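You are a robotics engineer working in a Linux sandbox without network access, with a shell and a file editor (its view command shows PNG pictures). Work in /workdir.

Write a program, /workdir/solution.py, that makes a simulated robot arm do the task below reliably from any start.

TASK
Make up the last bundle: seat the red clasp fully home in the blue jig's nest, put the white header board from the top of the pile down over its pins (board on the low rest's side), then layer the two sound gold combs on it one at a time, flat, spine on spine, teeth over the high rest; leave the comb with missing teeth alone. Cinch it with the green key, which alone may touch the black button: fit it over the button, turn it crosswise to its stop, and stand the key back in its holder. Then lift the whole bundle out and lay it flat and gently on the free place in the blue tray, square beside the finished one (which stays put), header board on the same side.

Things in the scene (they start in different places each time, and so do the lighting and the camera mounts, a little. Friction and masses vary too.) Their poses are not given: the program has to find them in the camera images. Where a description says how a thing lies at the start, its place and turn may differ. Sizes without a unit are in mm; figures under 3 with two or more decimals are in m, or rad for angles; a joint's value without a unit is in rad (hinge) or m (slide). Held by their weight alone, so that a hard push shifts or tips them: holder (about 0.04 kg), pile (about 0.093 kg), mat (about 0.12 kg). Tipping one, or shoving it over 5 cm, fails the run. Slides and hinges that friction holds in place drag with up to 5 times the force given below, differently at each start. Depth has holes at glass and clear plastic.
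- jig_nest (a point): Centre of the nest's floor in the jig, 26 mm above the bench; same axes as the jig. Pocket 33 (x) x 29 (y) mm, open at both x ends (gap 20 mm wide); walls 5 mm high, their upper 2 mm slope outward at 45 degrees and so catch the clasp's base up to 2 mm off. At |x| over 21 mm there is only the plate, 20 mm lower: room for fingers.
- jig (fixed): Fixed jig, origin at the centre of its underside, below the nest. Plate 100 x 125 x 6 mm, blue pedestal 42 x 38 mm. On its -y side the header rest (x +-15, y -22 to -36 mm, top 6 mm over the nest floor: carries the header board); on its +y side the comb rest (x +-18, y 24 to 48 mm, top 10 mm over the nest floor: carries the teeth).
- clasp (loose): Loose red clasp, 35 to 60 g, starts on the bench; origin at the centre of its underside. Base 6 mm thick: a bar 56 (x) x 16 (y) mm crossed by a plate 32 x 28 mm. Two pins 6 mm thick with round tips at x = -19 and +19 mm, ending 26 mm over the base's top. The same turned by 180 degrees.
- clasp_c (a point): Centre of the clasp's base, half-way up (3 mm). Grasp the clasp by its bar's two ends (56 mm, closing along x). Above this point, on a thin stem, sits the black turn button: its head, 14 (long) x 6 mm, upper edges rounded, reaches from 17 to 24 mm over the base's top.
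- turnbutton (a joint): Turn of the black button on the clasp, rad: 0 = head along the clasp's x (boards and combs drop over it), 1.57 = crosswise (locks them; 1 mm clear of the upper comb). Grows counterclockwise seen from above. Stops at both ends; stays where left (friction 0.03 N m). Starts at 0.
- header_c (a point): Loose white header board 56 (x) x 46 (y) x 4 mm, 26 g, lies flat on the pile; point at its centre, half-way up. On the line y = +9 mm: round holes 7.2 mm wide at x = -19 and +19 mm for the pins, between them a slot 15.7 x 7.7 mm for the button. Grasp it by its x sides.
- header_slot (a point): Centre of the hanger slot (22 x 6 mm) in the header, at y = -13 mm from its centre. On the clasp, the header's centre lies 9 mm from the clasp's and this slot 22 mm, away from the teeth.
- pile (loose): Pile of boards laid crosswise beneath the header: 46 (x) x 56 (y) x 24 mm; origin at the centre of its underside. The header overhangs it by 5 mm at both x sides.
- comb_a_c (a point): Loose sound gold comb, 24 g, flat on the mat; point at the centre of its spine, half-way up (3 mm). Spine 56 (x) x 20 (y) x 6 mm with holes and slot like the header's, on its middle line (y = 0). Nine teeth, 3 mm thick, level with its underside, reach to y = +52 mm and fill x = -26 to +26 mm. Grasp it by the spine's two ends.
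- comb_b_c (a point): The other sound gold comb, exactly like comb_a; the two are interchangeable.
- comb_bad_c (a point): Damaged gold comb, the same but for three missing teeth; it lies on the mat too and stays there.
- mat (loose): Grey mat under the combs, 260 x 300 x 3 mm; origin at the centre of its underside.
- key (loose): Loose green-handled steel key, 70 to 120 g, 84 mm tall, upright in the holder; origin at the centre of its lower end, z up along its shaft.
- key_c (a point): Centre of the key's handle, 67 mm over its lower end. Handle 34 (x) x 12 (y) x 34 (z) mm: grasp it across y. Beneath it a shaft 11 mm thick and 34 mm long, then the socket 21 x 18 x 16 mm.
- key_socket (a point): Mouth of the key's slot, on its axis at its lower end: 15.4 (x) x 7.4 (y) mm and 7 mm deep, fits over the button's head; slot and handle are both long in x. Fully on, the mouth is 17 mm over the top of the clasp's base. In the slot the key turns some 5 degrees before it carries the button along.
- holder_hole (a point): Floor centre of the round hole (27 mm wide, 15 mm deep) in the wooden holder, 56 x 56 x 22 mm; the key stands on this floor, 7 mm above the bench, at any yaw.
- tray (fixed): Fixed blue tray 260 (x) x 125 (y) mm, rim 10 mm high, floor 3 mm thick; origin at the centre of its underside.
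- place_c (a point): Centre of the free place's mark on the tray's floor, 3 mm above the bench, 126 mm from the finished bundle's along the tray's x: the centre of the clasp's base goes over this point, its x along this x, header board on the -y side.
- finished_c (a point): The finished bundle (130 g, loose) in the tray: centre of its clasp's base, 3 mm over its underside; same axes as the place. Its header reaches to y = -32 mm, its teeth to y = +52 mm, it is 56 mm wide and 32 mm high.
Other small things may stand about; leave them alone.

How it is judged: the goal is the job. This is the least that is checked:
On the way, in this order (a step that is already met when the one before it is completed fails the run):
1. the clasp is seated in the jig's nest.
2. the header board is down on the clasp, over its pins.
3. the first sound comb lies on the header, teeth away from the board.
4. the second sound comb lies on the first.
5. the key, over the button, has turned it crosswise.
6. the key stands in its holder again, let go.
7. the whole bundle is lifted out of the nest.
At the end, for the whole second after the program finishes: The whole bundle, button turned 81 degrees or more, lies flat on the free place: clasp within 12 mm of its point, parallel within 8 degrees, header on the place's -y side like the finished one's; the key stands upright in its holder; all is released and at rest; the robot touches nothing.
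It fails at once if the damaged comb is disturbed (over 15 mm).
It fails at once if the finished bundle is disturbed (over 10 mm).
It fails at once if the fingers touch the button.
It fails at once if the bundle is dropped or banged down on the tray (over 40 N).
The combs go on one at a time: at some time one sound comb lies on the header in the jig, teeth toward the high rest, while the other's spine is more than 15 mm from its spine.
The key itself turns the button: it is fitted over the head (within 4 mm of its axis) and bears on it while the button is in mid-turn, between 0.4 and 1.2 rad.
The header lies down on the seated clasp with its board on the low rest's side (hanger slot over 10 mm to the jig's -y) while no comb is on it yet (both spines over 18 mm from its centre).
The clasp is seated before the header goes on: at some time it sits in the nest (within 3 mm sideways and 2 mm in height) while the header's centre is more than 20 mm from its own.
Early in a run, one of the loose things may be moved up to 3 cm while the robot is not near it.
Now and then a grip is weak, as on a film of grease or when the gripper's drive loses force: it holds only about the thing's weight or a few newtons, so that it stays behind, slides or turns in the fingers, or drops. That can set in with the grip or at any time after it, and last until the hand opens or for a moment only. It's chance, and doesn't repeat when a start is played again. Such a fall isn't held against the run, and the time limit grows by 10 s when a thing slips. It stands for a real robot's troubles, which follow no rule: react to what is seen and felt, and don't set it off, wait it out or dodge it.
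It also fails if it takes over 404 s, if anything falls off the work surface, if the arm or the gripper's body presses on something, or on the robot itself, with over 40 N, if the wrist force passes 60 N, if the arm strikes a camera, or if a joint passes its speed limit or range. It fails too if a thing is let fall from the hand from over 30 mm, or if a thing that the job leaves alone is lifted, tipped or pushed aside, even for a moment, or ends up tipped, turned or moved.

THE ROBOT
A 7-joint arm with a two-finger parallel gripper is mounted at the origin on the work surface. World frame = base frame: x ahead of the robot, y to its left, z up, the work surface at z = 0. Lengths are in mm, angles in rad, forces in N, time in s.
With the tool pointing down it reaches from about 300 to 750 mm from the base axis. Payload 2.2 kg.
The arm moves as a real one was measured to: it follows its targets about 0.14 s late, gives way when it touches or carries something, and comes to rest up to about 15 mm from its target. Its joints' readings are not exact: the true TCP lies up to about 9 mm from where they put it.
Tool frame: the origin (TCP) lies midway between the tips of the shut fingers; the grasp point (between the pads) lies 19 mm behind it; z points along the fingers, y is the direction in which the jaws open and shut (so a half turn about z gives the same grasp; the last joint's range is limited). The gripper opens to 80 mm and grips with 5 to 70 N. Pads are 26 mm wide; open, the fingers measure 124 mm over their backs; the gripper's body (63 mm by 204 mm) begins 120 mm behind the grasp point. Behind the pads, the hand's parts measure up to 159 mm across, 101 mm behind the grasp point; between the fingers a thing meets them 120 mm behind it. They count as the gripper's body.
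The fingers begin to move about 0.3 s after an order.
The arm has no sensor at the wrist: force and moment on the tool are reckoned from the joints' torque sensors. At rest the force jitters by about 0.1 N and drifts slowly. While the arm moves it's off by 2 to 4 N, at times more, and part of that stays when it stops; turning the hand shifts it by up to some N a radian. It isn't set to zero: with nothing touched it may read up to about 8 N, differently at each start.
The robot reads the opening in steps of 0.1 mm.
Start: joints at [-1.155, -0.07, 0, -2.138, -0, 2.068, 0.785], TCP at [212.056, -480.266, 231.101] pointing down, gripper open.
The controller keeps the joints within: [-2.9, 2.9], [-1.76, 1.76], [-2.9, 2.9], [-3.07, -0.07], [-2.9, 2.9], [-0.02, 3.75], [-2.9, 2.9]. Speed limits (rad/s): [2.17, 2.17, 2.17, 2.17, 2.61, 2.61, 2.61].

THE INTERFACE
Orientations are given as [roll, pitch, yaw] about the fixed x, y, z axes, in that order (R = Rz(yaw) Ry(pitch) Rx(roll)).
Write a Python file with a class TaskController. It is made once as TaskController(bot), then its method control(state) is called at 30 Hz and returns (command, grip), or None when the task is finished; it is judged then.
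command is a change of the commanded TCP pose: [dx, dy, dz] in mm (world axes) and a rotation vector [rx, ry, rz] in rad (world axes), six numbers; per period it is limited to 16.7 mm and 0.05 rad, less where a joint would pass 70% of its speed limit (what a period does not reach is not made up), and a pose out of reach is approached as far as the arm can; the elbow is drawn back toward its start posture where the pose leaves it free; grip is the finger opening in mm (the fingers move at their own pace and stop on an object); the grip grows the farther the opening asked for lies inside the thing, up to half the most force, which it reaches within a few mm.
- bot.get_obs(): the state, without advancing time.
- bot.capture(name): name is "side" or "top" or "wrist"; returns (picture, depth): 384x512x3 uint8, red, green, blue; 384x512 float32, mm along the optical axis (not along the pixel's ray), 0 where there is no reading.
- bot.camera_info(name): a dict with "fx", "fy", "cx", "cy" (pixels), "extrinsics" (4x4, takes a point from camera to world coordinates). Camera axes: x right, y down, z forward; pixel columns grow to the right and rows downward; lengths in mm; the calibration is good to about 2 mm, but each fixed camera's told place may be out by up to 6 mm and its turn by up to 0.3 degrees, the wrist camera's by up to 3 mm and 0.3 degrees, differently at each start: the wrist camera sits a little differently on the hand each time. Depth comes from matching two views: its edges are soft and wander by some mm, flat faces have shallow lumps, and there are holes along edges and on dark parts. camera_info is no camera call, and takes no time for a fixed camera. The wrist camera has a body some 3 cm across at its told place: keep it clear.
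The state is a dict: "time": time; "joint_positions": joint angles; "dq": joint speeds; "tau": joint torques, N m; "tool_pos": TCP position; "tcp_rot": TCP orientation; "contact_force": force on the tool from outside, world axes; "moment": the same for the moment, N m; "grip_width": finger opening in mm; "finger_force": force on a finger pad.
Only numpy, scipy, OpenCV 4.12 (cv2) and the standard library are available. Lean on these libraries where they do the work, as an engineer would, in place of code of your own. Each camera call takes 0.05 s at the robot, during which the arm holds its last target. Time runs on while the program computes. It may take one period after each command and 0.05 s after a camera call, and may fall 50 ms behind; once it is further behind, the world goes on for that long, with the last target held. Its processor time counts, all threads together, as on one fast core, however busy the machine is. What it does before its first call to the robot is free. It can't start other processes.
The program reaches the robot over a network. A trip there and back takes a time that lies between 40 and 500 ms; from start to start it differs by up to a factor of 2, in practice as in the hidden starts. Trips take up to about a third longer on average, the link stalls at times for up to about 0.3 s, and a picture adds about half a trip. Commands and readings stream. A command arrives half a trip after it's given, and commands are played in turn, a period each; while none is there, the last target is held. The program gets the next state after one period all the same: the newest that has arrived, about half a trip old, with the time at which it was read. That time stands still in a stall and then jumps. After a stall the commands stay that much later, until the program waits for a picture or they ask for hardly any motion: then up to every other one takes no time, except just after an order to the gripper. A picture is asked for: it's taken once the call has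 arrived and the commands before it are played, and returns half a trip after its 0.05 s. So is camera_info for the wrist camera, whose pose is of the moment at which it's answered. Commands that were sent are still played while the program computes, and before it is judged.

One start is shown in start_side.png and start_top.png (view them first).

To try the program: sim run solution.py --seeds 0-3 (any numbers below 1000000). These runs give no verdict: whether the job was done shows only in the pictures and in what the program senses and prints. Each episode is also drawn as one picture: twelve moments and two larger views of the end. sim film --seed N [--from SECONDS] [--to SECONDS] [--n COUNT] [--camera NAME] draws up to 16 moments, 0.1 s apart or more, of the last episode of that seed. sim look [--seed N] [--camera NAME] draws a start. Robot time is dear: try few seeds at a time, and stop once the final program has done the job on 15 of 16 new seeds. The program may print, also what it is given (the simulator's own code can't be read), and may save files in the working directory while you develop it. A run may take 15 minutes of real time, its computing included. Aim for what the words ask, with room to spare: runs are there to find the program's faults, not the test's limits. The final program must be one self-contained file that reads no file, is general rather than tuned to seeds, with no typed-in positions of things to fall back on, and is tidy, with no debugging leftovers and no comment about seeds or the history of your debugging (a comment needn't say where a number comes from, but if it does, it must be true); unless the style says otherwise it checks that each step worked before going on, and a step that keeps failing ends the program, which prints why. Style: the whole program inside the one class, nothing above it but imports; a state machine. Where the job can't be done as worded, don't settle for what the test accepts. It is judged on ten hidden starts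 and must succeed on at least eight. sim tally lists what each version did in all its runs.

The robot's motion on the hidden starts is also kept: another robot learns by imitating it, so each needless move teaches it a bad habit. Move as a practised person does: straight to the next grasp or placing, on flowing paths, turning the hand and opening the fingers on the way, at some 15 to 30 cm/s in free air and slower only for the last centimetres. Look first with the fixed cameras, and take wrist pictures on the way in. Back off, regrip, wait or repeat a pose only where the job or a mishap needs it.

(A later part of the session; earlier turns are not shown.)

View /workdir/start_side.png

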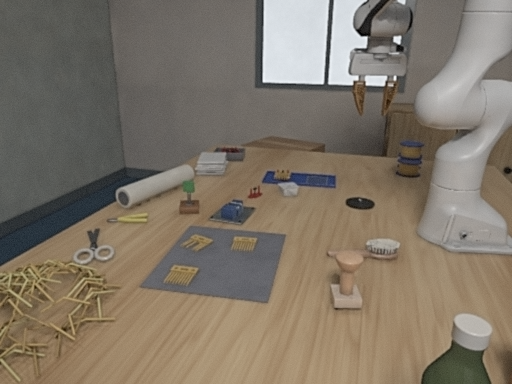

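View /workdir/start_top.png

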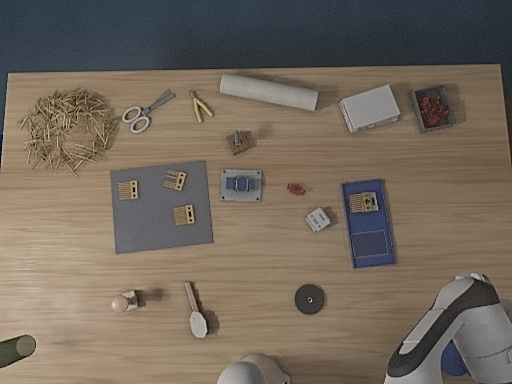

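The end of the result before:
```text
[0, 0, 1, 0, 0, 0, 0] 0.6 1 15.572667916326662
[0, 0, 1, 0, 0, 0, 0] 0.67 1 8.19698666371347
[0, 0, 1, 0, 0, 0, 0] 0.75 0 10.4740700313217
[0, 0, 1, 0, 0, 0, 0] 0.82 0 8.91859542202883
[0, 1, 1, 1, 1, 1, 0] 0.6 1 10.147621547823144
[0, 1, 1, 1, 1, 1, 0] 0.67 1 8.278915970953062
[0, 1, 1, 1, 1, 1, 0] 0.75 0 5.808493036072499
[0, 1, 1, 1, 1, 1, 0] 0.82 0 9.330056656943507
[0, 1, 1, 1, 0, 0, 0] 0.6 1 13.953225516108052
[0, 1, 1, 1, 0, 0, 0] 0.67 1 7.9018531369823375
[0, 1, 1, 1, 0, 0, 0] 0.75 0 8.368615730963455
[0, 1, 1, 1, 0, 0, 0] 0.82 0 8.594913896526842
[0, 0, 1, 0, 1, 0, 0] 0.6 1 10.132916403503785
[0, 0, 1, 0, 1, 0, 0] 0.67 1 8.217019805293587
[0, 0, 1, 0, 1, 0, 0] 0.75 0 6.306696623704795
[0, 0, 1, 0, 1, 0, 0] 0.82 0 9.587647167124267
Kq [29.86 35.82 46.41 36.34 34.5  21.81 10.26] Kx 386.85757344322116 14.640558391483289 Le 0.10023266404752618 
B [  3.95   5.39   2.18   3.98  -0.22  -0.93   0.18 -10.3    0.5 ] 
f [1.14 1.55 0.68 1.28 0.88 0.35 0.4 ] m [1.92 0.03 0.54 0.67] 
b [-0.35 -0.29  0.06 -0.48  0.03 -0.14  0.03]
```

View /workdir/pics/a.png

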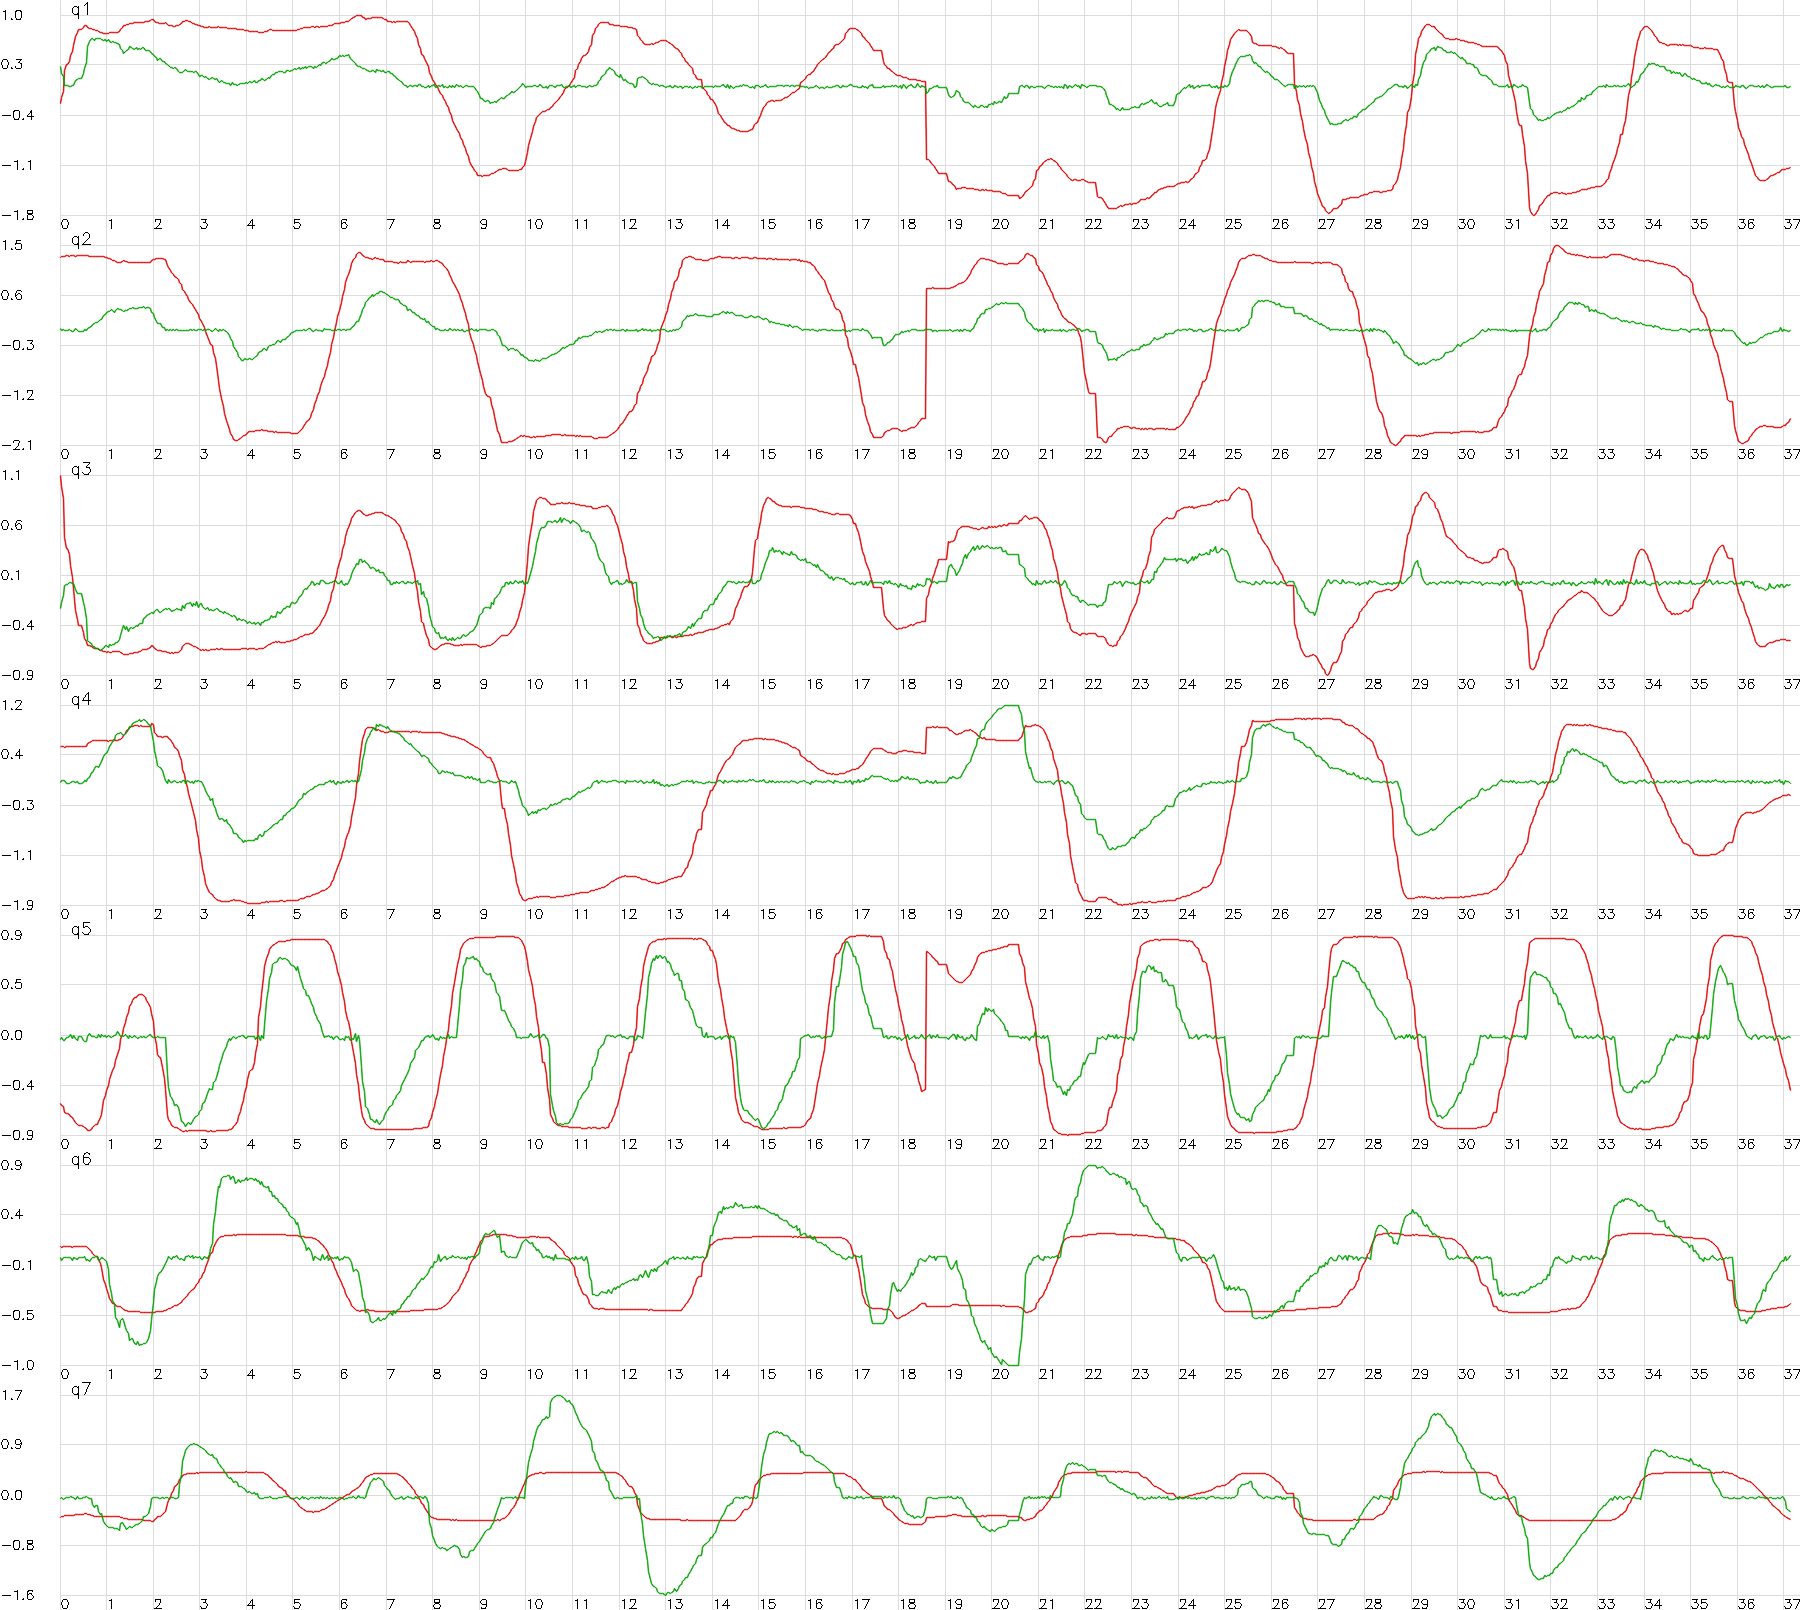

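```bash
cd /workdir; cat > v.py <<'E'
from u import *
l,p=pickle.load(open('d/exp1.pk','rb'));i=WI
def ortho(k,uv,zc,z,yaw,half,zb):
    n,(im,d),st=p[k];E=TT(st)@HE
    r=E[:3,:3]@[(uv[0]-i['cx'])/i['fx'],(uv[1]-i['cy'])/i['fy'],1];c=E[:3,3]+r*(zc+zb-E[2,3])/r[2]
    s=half/320;g=(np.arange(640)-320)*s;X,Y=np.meshgrid(g,-g);a=st['tcp_rot'][2]-np.pi/2+np.radians(yaw)
    P=np.stack([c[0]+X*np.cos(a)-Y*np.sin(a),c[1]+X*np.sin(a)+Y*np.cos(a),X*0+z+zb],-1);C=(P-E[:3,3])@E[:3,:3]
    o=cv2.remap(im[...,::-1].copy(),(C[...,0]/C[...,2]*i['fx']+i['cx']).astype('f4'),(C[...,1]/C[...,2]*i['fy']+i['cy']).astype('f4'),cv2.INTER_CUBIC)
    o2=o.copy()
    for v in range(-200,200,10):
        x=int(round(320+v/s));cv2.line(o2,(x,0),(x,640),(0,255,255) if v else (0,0,255));cv2.line(o2,(0,x),(640,x),(0,255,255) if v else (0,0,255))
    return cv2.addWeighted(o,.7,o2,.3,0)
a=[ortho(10,(264,232),26,6,-1.5,80,3.8),ortho(10,(264,232),26,31,-1.5,50,3.8),ortho(6,(267,211),22,22,13,40,4.7),
ortho(0,(259,207),3,3,-1,80,4),ortho(0,(259,207),3,13,-1,160,4),ortho(0,(259,207),3,25,-1,160,4)]
cv2.imwrite('pics/a.png',np.vstack([np.hstack(a[:3]),np.hstack(a[3:])]))
for k,uvs in ((0,[(350,180),(259,207),(208,200),(435,222),(460,260),(200,60)]),(2,[(280,210),(282,243)]),(4,[(230,255),(262,230)]),(6,[(240,190),(270,255)]),(8,[(225,245),(200,150)]),(10,[(264,175),(200,200)])):
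    print([p[k][1][0][v,u].tolist() for u,v in uvs])
E
python3 v.py
```

View /workdir/pics/a.png

```text
[[72, 98, 165], [64, 77, 105], [154, 160, 167], [176, 152, 98], [142, 143, 139], [177, 150, 120]]
[[125, 52, 50], [34, 33, 31]]
[[151, 152, 148], [111, 112, 109]]
[[133, 100, 74], [54, 102, 61]]
[[139, 115, 63], [101, 104, 106]]
[[58, 77, 111], [142, 142, 139]]
```

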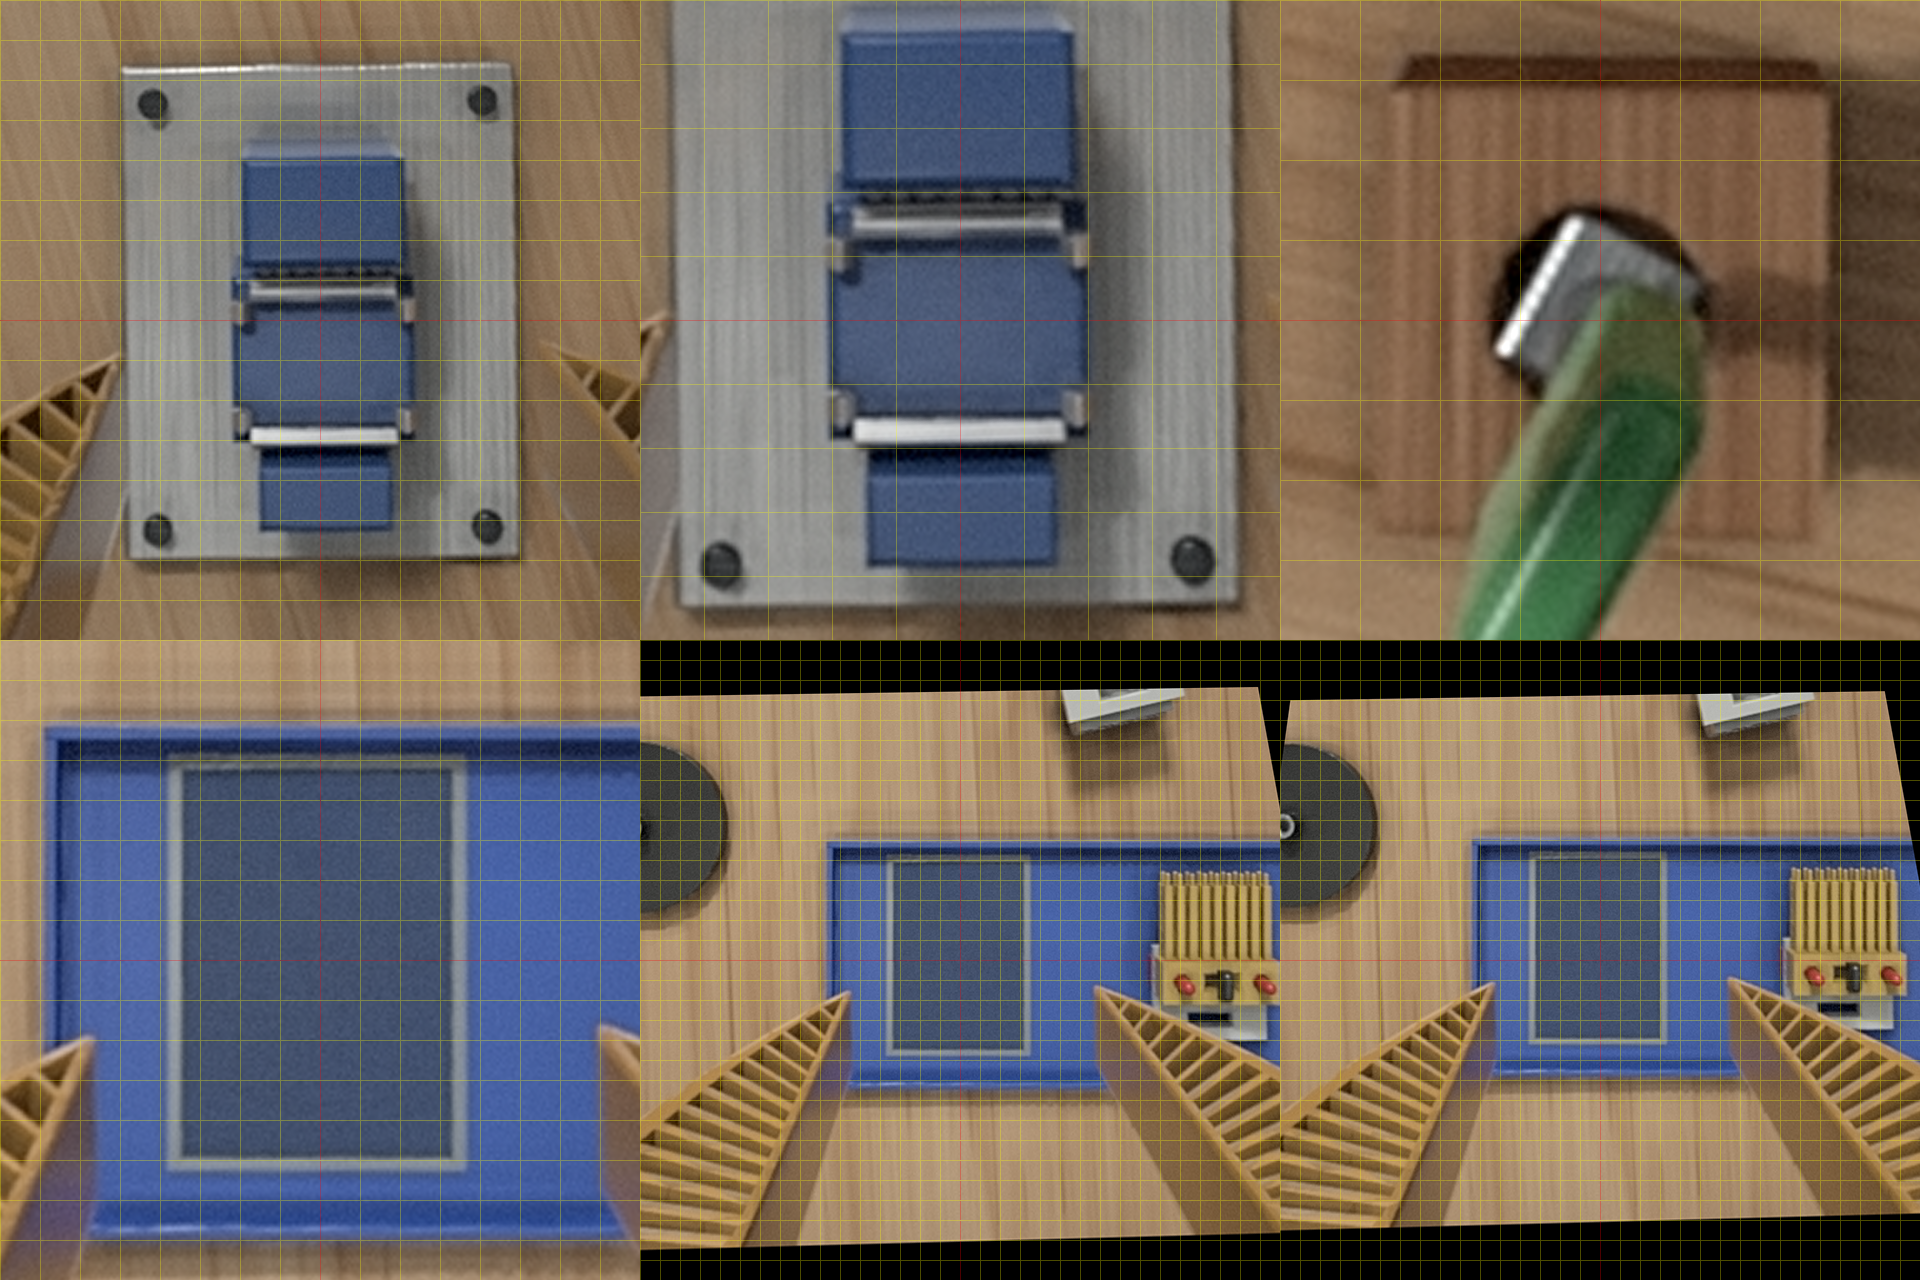

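```bash
cd /workdir; mkdir -p src; cat > src/30_vision.py <<'E'
    # ------------------------------------------------------------------ geometry

    @staticmethod
    def pose(xyz, yaw=0.0):
        """Level pose as a 4x4 matrix."""
        c, s = np.cos(yaw), np.sin(yaw)
        return np.array([[c, -s, 0, xyz[0]], [s, c, 0, xyz[1]], [0, 0, 1, xyz[2]], [0, 0, 0, 1.0]])

    @staticmethod
    def yaw_of(T):
        return np.arctan2(T[1, 0], T[0, 0])

    @staticmethod
    def tilt_of(T):
        return np.arccos(np.clip(T[2, 2], -1, 1))

    @staticmethod
    def wrap(angle, period=2 * np.pi):
        return (angle + period / 2) % period - period / 2

    @staticmethod
    def apply(T, points):
        return np.asarray(points) @ T[:3, :3].T + T[:3, 3]

    @staticmethod
    def shifted(T, step):
        """T moved by [dx, dy, dz, rx, ry, rz] in world axes, turning about its own origin."""
        out = T.copy()
        out[:3, :3] = cv2.Rodrigues(np.array(step[3:6], float))[0] @ T[:3, :3]
        out[:3, 3] += step[:3]
        return out

    @staticmethod
    def difference(A, B):
        """The step that shifts B onto A."""
        return np.r_[A[:3, 3] - B[:3, 3], Rotation.from_matrix(A[:3, :3] @ B[:3, :3].T).as_rotvec()]

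    # ------------------------------------------------------------------ models of the things

    def build_models(self):
        """Each thing as upright prisms (outline, bottom, top, colour, edges to fit), in drawing order.

        Origins lie on the underside, on the button's axis for the parts of the bundle.
        Outlines run counterclockwise, those of holes clockwise.
        """
        def box(x0, x1, y0, y1):
            return np.array([[x0, y0], [x1, y0], [x1, y1], [x0, y1]], float)

        def disc(x, y, r):
            a = np.arange(16) * np.pi / 8
            return np.c_[x + r * np.cos(a), y + r * np.sin(a)]

        red, black, white, shade = (140, 55, 52), (35, 35, 35), (165, 165, 162), (110, 110, 108)
        gold, steel, green, wood = (165, 138, 78), (140, 140, 138), (65, 112, 68), (128, 92, 68)
        blue, tray_blue, mark_blue = (58, 77, 115), (58, 76, 135), (58, 68, 95)
        holes = [h[::-1] for h in (disc(-19, 0, 3.6), disc(19, 0, 3.6), box(-7.85, 7.85, -3.85, 3.85))]
        half_cross = np.array([[16, -14], [16, -8], [28, -8], [28, 8], [16, 8], [16, 14]], float)
        spine, board = box(-28, 28, -10, 10), box(-28, 28, -32, 14)
        models = {
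            "clasp": [(np.r_[half_cross, -half_cross], 0, 6, red, "outline"),
                      (disc(-19, 0, 3), 6, 31, red, None), (disc(19, 0, 3), 6, 31, red, None),
                      (box(-7, 7, -3, 3), 23, 29, black, "outline")],
            "header": [(board, 0, 4, white, "outline")]
                      + [(h, 0, 4, shade, "top") for h in holes + [box(-11, 11, -25, -19)[::-1]]],
            "comb": [(box(x - 1, x + 1, 48, 52), 0, 3, gold, None) for x in self.TEETH]
                    + [(box(x - 2, x + 2, 10, 48), 0, 3, gold, "outline") for x in self.TEETH]
                    + [(spine, 0, 6, gold, "outline")] + [(h, 0, 6, (70, 62, 45), "outline") for h in holes],
            "key": [(box(-10.5, 10.5, -9, 9), 0, 16, steel, "outline"), (disc(0, 0, 5.5), 16, 50, steel, None),
                    (box(-17, 17, -6, 6), 51, 83, green, "silhouette")],
            "holder": [(box(-28, 28, -28, 28), 0, 22, wood, "outline"), (disc(0, 0, 13.5)[::-1], 7, 22, (60, 42, 30), "top")],
            "jig": [(box(-50, 50, -56.5, 68.5), 0, 6, steel, "top")]
                   + [(disc(x, y, 3.7), 6, 8, black, "outline") for x in (-42, 42) for y in (-48, 60)]
                   + [(box(-21, 21, -19, 19), 6, 26, blue, None), (box(-15, 15, -36, -22), 6, 32, blue, "top"),
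                      (box(-18, 18, 24, 48), 6, 36, blue, "top")]
                   + [(box(-16.5, 16.5, y - 2, y + 2), 29, 31, white, None) for y in (-16.5, 16.5)],
            "mark": [(box(-50, 50, -58, 54), 0, 0, tray_blue, None), (box(-38, 38, -53, 53), 0, 0, steel, "top"),
                     (box(-35, 35, -50, 50), 0, 0, mark_blue, "top")],
        }
        for side in (-1, 1):
            at = np.array([side * self.PLACE_PITCH, -self.MARK_OFFSET])
            models["tray", side] = [(box(-130, 130, -65, 60) + [at[0] / 2, 0], 0, 7, tray_blue, None),
                                    *models["mark"][1:], (board + at, 6, 10, white, None),
                                    (box(-27, 27, -10, 52) + at, 10, 22, gold, None)]
        return models

    def edge_samples(self, kind, eye):
        """Points on the model's edges as seen from eye (model frame), and the edges' directions there."""
        points, directions = [], []
        for outline, bottom, top, _, edges in self.models[kind]:
            if edges is None:
                continue
            ends = np.roll(outline, -1, 0)
            facing = np.sum((ends - outline)[:, ::-1] * [1, -1] * (eye[:2] - outline), 1) > 0
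            lines = []
            for i, (a, b) in enumerate(zip(outline, ends)):
                z = bottom if facing[i] and edges != "top" else top
                lines.append((np.array([*a, z]), np.array([*b, z])))
                if edges == "silhouette" and facing[i] != facing[i - 1]:
                    lines.append((np.array([*a, bottom]), np.array([*a, top])))
            for a, b in lines:
                length = np.linalg.norm(b - a)
                n = max(1, int(min(length / 1.2, 2 * np.sqrt(length))))
                points.append(a + np.outer((np.arange(n) + 1) / (n + 1), b - a))
                directions.append(np.tile((b - a) / length, (n, 1)))
        return np.vstack(points), np.vstack(directions)

    def face_samples(self, kind):
        """Points well inside the model's upper faces, where depth can be trusted."""
        patches = {"clasp": [(-12, 12, 6, 11, 6), (-12, 12, -11, -6, 6)],
                   "header": [(-23, 23, -15, -8, 4), (-23, 23, 8, 10, 4), (16, 23, -28, -16, 4), (-23, -16, -28, -16, 4)],
                   "comb": [(-23, 23, 6.5, 7, 6), (-23, 23, -7, -6.5, 6)],
                   "key": [(-12, 12, -1, 1, 84)],
                   "holder": [(-23, 23, 18, 23, 22), (-23, 23, -23, -18, 22)],
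                   "jig": [(30, 44, -38, 50, 6), (-44, -30, -38, 50, 6), (-30, 30, 58, 63, 6)],
                   "mark": [(-30, 30, -45, 45, 0)]}[kind]
        return np.array([(x, y, z) for x0, x1, y0, y1, z in patches
                         for x in np.linspace(x0, x1, 7) for y in np.linspace(y0, y1, 5)])

    # ------------------------------------------------------------------ pictures

    def make_view(self, picture, depth, info, camera):
        """A picture with its camera, its depth and the colour channels that are worked on."""
        rgb = cv2.GaussianBlur(picture.astype(np.float32), (0, 0), 0.8)
        return SimpleNamespace(rgb=rgb, tones=self.tones(rgb), depth=depth, camera=camera,
                               focal=np.array([info["fx"], info["fy"]]), centre=np.array([info["cx"], info["cy"]]))

    @staticmethod
    def tones(rgb):
        """Brightness, redness and yellowness on a log scale, which shadows hardly tint."""
        mix = np.array([[0.2, 0.2, 0.2], [1, -1, 0], [0, 1, -1]], np.float32)
        return cv2.transform(cv2.log(rgb.astype(np.float32) + 20), mix)

    def project(self, view, points):
        """Pixels and depths of world points."""
        p = (np.asarray(points) - view.camera[:3, 3]) @ view.camera[:3, :3]
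        return p[..., :2] / p[..., 2:] * view.focal + view.centre, p[..., 2]

    def rays(self, view, pixels):
        xy = (np.asarray(pixels) - view.centre) / view.focal
        return xy @ view.camera[:3, :2].T + view.camera[:3, 2]

    def on_level(self, view, pixels, z):
        """World points at height z that are seen at the pixels."""
        ray = self.rays(view, pixels)
        return view.camera[:3, 3] + ray * (z - view.camera[2, 3]) / ray[..., 2:]

    @staticmethod
    def sample(image, pixels, mode=cv2.INTER_LINEAR):
        grid = np.asarray(pixels, np.float32)
        out = cv2.remap(image, grid.reshape(len(grid), -1, 2), None, mode, borderMode=cv2.BORDER_REPLICATE)
        return out.reshape(grid.shape[:-1] + image.shape[2:])

    def blobs(self, view, colour, z, area):
        """Centres, at height z and within reach, of the patches of a colour whose area (mm^2) is in range."""
        light, red, yellow = cv2.split(view.tones)
        mask = {"red": lambda: red > 0.42,
                "green": lambda: (red < -0.1) & (yellow > 0.1),
                "blue": lambda: red + yellow < -0.25,
                "gold": lambda: (yellow > 0.17) & (cv2.medianBlur(np.uint8(yellow < 0.1), 41) > 0),
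                "white": lambda: (abs(red + yellow) < 0.18) & (light > np.median(light))}[colour]()
        mask = cv2.morphologyEx(np.uint8(mask), cv2.MORPH_CLOSE, np.ones((3, 3)))
        _, _, stats, centres = cv2.connectedComponentsWithStats(mask)
        found = []
        for pixels, centre in zip(stats[1:, cv2.CC_STAT_AREA], centres[1:]):
            point = self.on_level(view, centre, z)
            size = pixels * (self.project(view, point)[1] / view.focal[0]) ** 2
            if area[0] < size < area[1] and 250 < np.hypot(*point[:2]) < 800:
                found.append(point)
        return found

    def draw(self, view, kind, T, scale, ground):
        """The model drawn on a plain ground, at the picture's size times scale, and the drawing's corner pixel."""
        prisms = [[(self.project(view, self.apply(T, np.c_[p[0], np.full(len(p[0]), z)]))[0] + 0.5) * scale
                   for z in p[1:3]] for p in self.models[kind]]
        corners = np.vstack([ring for prism in prisms for ring in prism])
        corner = np.floor(corners.min(0)) - 3
        size = (np.ceil(corners.max(0)) + 3 - corner).astype(int)
        canvas = np.full((size[1] * 4, size[0] * 4, 3), ground, np.uint8)
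        for rings, (outline, _, _, colour, _) in zip(prisms, self.models[kind]):
            low, high = (np.int32((ring - corner) * 4) for ring in rings)
            if cv2.contourArea(np.float32(outline), True) > 0:
                for side in np.stack([low, high, np.roll(high, 1, 0), np.roll(low, 1, 0)], 1):
                    cv2.fillConvexPoly(canvas, side, [0.8 * c for c in colour])
            cv2.fillPoly(canvas, [high], colour)
        small = cv2.resize(canvas, tuple(size), interpolation=cv2.INTER_AREA)
        return self.tones(cv2.GaussianBlur(small, (0, 0), 0.7)), corner

    def match(self, view, kind, near, reach, yaws):
        """Best level pose of a thing within reach (mm) of a point and among yaws, with its correlation."""
        pixel, distance = self.project(view, near)
        per_mm = view.focal[0] / distance
        scale = 0.5 if per_mm > 1 else 1.0
        tones = cv2.resize(view.tones, None, fx=scale, fy=scale, interpolation=cv2.INTER_AREA)
        around = pixel + per_mm * np.mgrid[-55:56:10, -55:56:10].reshape(2, -1).T
        ground = np.median(self.sample(view.rgb, around), 0)
        slack = int(reach * per_mm * scale) + 1

        def attempt(yaw):
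            template, corner = self.draw(view, kind, self.pose(near, yaw), scale, ground)
            size = (template.shape[1] + 2 * slack, template.shape[0] + 2 * slack)
            window = cv2.warpAffine(tones, np.c_[np.eye(2), slack - corner], size,
                                    flags=cv2.INTER_NEAREST, borderMode=cv2.BORDER_REPLICATE)
            _, score, _, at = cv2.minMaxLoc(cv2.matchTemplate(window, template, cv2.TM_CCOEFF_NORMED))
            return score, yaw, at

        rough = max(map(attempt, yaws))[1]
        score, yaw, at = max(map(attempt, rough + np.radians([-6, -4, -2, 0, 2, 4, 6])))
        return self.pose(self.on_level(view, pixel + (np.array(at) - slack) / scale, near[2]), yaw), score

    def find_edges(self, view, kind, T, span):
        """For the model's visible edge points: the points, the edge pixels found within span, normals, weights."""
        points, directions = self.edge_samples(kind, self.apply(np.linalg.inv(T), view.camera[:3, 3]))
        pixels, distance = self.project(view, self.apply(T, points))
        along = self.project(view, self.apply(T, points + directions))[0] - pixels
        normals = along[:, ::-1] * [1, -1] / np.linalg.norm(along, axis=1, keepdims=True)
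        nearest = cv2.erode(np.where(view.depth > 0, view.depth, np.float32(1e4)), np.ones((5, 5)))
        seen = self.sample(nearest, pixels, cv2.INTER_NEAREST) * self.depth_scale > distance - self.RELIEF.get(kind, 13)
        seen &= np.all((pixels > 6) & (pixels < np.array(view.depth.shape[::-1]) - 7), 1)
        offsets = np.arange(-span - 1, span + 1.01, 0.25)
        profile = self.sample(view.rgb, pixels[:, None] + offsets[:, None] * normals[:, None], cv2.INTER_CUBIC)
        slope = profile[:, 4:] - profile[:, :-4]
        grey = slope.mean(2, keepdims=True)
        contrast = np.linalg.norm(grey + 2.5 * (slope - grey), axis=2)
        peaks = (contrast[:, 1:-1] >= contrast[:, 2:]) & (contrast[:, 1:-1] > contrast[:, :-2])
        contrast, offsets = contrast[:, 1:-1] * peaks, offsets[3:-3]
        best = np.argmax(contrast * np.exp(-0.5 * (offsets / (0.7 * span)) ** 2), 1)
        weights = np.clip((contrast[np.arange(len(best)), best] - 4) / 12, 0, 1)
        return points[seen], (pixels + offsets[best, None] * normals)[seen], normals[seen], weights[seen]

    def face_depths(self, view, kind, T):
        """Points on the model's faces that are in sight, and the depths read there."""
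        points = self.face_samples(kind)
        pixels, distance = self.project(view, self.apply(T, points))
        depths = self.sample(view.depth, pixels, cv2.INTER_NEAREST) * self.depth_scale
        seen = abs(depths - distance) < 12
        return points[seen], depths[seen]

    def fit(self, view, kind, start, tilt=0.005, depth_weight=3.0):
        """Refine a pose on a wrist picture's edges and depth. Returns it with the share of edges that agree."""
        step, agreement = np.zeros(6), 0.0
        stiffness = 1 / np.array([10, 10, 6, tilt, tilt, 0.3])
        for span in (5, 3, 2, 2):
            T = self.shifted(start, step)
            points, found, normals, weights = self.find_edges(view, kind, T, span)
            face, depths = self.face_depths(view, kind, T)
            if len(points) < 20:
                return T, 0.0
            both = np.vstack([points, face])

            def residuals(x):
                pixels, distance = self.project(view, self.apply(self.shifted(start, x), both))
                return np.concatenate([weights * np.sum((pixels[:len(points)] - found) * normals, 1),
                                       (distance[len(points):] - depths) * depth_weight / np.sqrt(len(face) + 10),
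                                       x * stiffness])

            result = least_squares(residuals, step, loss="soft_l1", f_scale=0.5, x_scale=[1, 1, 1, 0.02, 0.02, 0.02],
                                   max_nfev=12)
            step = result.x
            agreement = np.mean((weights > 0.2) & (abs(result.fun[:len(points)]) < 1.2 * weights))
        return self.shifted(start, step), agreement

    def search(self, view, kind):
        """Poses in the top picture that look like a thing of this kind, best first, with their correlation."""
        colour, seen_at, z, area, period = {
            "clasp": ("red", 8, 0, (400, 3000), 180), "header": ("white", 28, 24, (1200, 5000), 360),
            "comb": ("gold", 7, 3, (900, 5000), 360), "key": ("green", 75, 7, (120, 2000), 180),
            "jig": ("blue", 30, 0, (500, 6000), 360), "tray": ("blue", 5, 3, (15000, 45000), 360)}[kind]
        yaws, found = np.radians(np.arange(0, period, 12)), []
        for centre in self.blobs(view, colour, seen_at, area):
            near = np.r_[centre[:2], z]
            if kind == "tray":
                found += [self.match(view, (kind, side), near, 85, yaws) for side in (-1, 1)]
            elif all(np.linalg.norm(T[:3, 3] - near) > 40 for T, _ in found):
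                found.append(self.match(view, kind, near, {"jig": 45, "comb": 30}.get(kind, 18), yaws))
        return sorted(found, key=lambda f: -f[1])

    def teeth_shares(self, view, T):
        """How gold each tooth's place looks, compared with the spine."""
        def yellowness(points):
            return self.sample(view.tones, self.project(view, self.apply(T, points))[0])[..., 2]

        teeth = yellowness([[(x, y, 3) for y in range(22, 44, 3)] for x in self.TEETH]).mean(1)
        return teeth / yellowness([(x, y, 6) for x in self.TEETH for y in (-6, 7)]).mean()
E
cat > vt.py <<'E'
from u import *
import time
src='''
import numpy as np,cv2
from types import SimpleNamespace
from scipy.optimize import least_squares
from scipy.spatial.transform import Rotation
class V:
    TEETH=range(-24,25,6);PLACE_PITCH=126;MARK_OFFSET=10;RELIEF={"key":45};depth_scale=1.0
'''+open('src/30_vision.py').read()
exec(src);C=V();C.models=C.build_models()
def overlay(view,items,half=90,size=640,at=None):
    c=C.project(view,items[0][1][:3,3])[0] if at is None else np.array(at);s=size/2/half
    im=cv2.warpAffine(np.clip(view.rgb[...,::-1]*1.2,0,255).astype('u1'),np.array([[s,0,size/2-s*c[0]],[0,s,size/2-s*c[1]]]),(size,size),flags=cv2.INTER_CUBIC)
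    for kind,T in items:
        pts,f,n,w=C.find_edges(view,kind,T,2);px=C.project(view,C.apply(T,pts))[0]
        for a,b,ww in zip(px,f,w):
            if ww>.2:cv2.circle(im,tuple(np.int32(np.round((b-c)*s+size/2))),1,(0,255,0),-1)
            cv2.circle(im,tuple(np.int32(np.round((a-c)*s+size/2))),1,(255,0,255),-1)
    return im
def grid(a,n,fn):
    a=list(a)
    while len(a)%n:a.append(a[0]*0)
    cv2.imwrite(fn,np.vstack([np.hstack(a[i:i+n]) for i in range(0,len(a),n)]))
def ps(T): return np.r_[T[:3,3],R.from_matrix(T[:3,:3]).as_euler('xyz',degrees=True)]
E
cat > v.py <<'E'
from vt import *
top=C.make_view(*o['top'],o['top_i'],o['top_i']['extrinsics']);W={}
for k in ('clasp','header','comb','key','jig','tray'):
    t=time.time();r=C.search(top,k);print(k,time.time()-t);W[k]=r
    for T,s in r:print('   ',ps(T),round(s,2),C.teeth_shares(top,T) if k=='comb' else '')
l,p=pickle.load(open('d/exp1.pk','rb'));ims=[]
for n,(im,d),st in p[:12]:
    v=C.make_view(im,d,WI,TT(st)@HE);k={'place':'mark','g':'jig'}.get(n,n)
    T=min(W['tray' if k=='mark' else k],key=lambda f:np.linalg.norm(f[0][:3,3]-st['tool_pos']))[0]
    t=time.time();T1,s=C.match(v,k,T[:3,3],45,C.yaw_of(T)+np.radians([-12,0,12]));t1=time.time()
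    T2,a=C.fit(v,k,T1,depth_weight=0);t2=time.time();f,dd=C.face_depths(v,k,T2)
    print(k,round(s,2),ps(T2),round(a,2),'ratio %.4f'%np.median(C.project(v,C.apply(T2,f))[1]/dd),round(t1-t,3),round(t2-t1,3))
    ims.append(overlay(v,[(k,T2)],125 if k in('jig','mark') else 75,480))
grid(ims,4,'pics/a.png')
E
OMP_NUM_THREADS=1 python3 v.py
```

View /workdir/pics/a.png

```text
clasp 0.021212339401245117
    [ 640.47 -175.94    0.      0.      0.     88.  ] 0.88 
header 0.03629255294799805
    [469.12 -76.92  24.     0.     0.    10.  ] 0.82 
comb 0.2805025577545166
    [ 515.83 -246.7     3.      0.      0.     -4.  ] 0.87 [ 0.51  1.08  1.24  1.3   1.29  1.25  1.23  0.9  -0.02]
    [ 512.47  423.81    3.      0.      0.   -170.  ] 0.85 [0.78 1.14 1.24 1.27 1.25 1.25 1.24 1.16 0.83]
    [583.74 280.69   3.     0.     0.   172.  ] 0.85 [0.8  1.1  1.18 1.19 1.2  1.23 1.23 1.1  0.77]
    [447.24 289.23   3.     0.     0.    26.  ] 0.75 [0.74 1.07 0.89 0.57 0.43 0.51 0.73 0.8  0.73]
key 0.016063928604125977
    [573.55  65.33   7.     0.     0.   168.  ] 0.71 
jig 0.1544499397277832
    [433.03  79.9    0.     0.     0.   -18.  ] 0.89 
    [  64.43 -555.5     0.      0.      0.     86.  ] 0.44 
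tray 0.22910571098327637
    [ 387.43 -231.08    3.      0.      0.     -2.  ] 0.63 
    [ 387.43 -231.08    3.      0.      0.    178.  ] 0.55 
mark 0.57 [ 382.26 -242.63    0.37   -0.05    0.     -2.82] 0.99 ratio 1.0253 0.031 0.018
clasp 0.89 [ 629.67 -184.2    -5.85   -0.      0.09   84.23] 0.93 ratio 1.0390 0.02 0.014
clasp 0.85 [ 631.33 -183.45   -1.1     0.02    0.18   84.98] 0.8 ratio 1.0285 0.025 0.013
header 0.78 [464.96 -87.46  30.32  -0.17   0.01  10.39] 0.91 ratio 0.9915 0.023 0.016
header 0.81 [465.06 -86.8   29.46  -0.84   0.13  10.46] 0.76 ratio 0.9925 0.027 0.017
key 0.75 [561.68  59.78  -8.1   -0.3   -0.57 166.23] 0.93 ratio nan 0.017 0.015
key 0.74 [563.35  59.59  -2.13  -0.04   0.1  167.58] 0.87 ratio nan 0.02 0.015
comb 0.84 [580.85 270.23   8.51  -4.87   0.43 177.05] 0.93 ratio 0.9976 0.031 0.025
comb 0.82 [580.22 271.77   8.28  -3.75   0.05 177.02] 0.86 ratio 0.9972 0.039 0.022
jig 0.74 [427.5   70.19  -4.    -2.88  -1.04 -16.62] 0.92 ratio 1.0321 0.036 0.02
jig 0.74 [427.44  71.11  -2.25  -1.23  -0.68 -16.62] 0.92 ratio 1.0276 0.045 0.019
jig 0.68 [427.71  71.06  -2.45  -2.44  -0.84 -16.51] 0.82 ratio 1.0322 0.043 0.019
numpy/_core/fromnumeric.py:3860: RuntimeWarning: Mean of empty slice.
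  return _methods._mean(a, axis=axis, dtype=dtype,
numpy/_core/_methods.py:144: RuntimeWarning: invalid value encountered in scalar divide
  ret = ret.dtype.type(ret / rcount)
```

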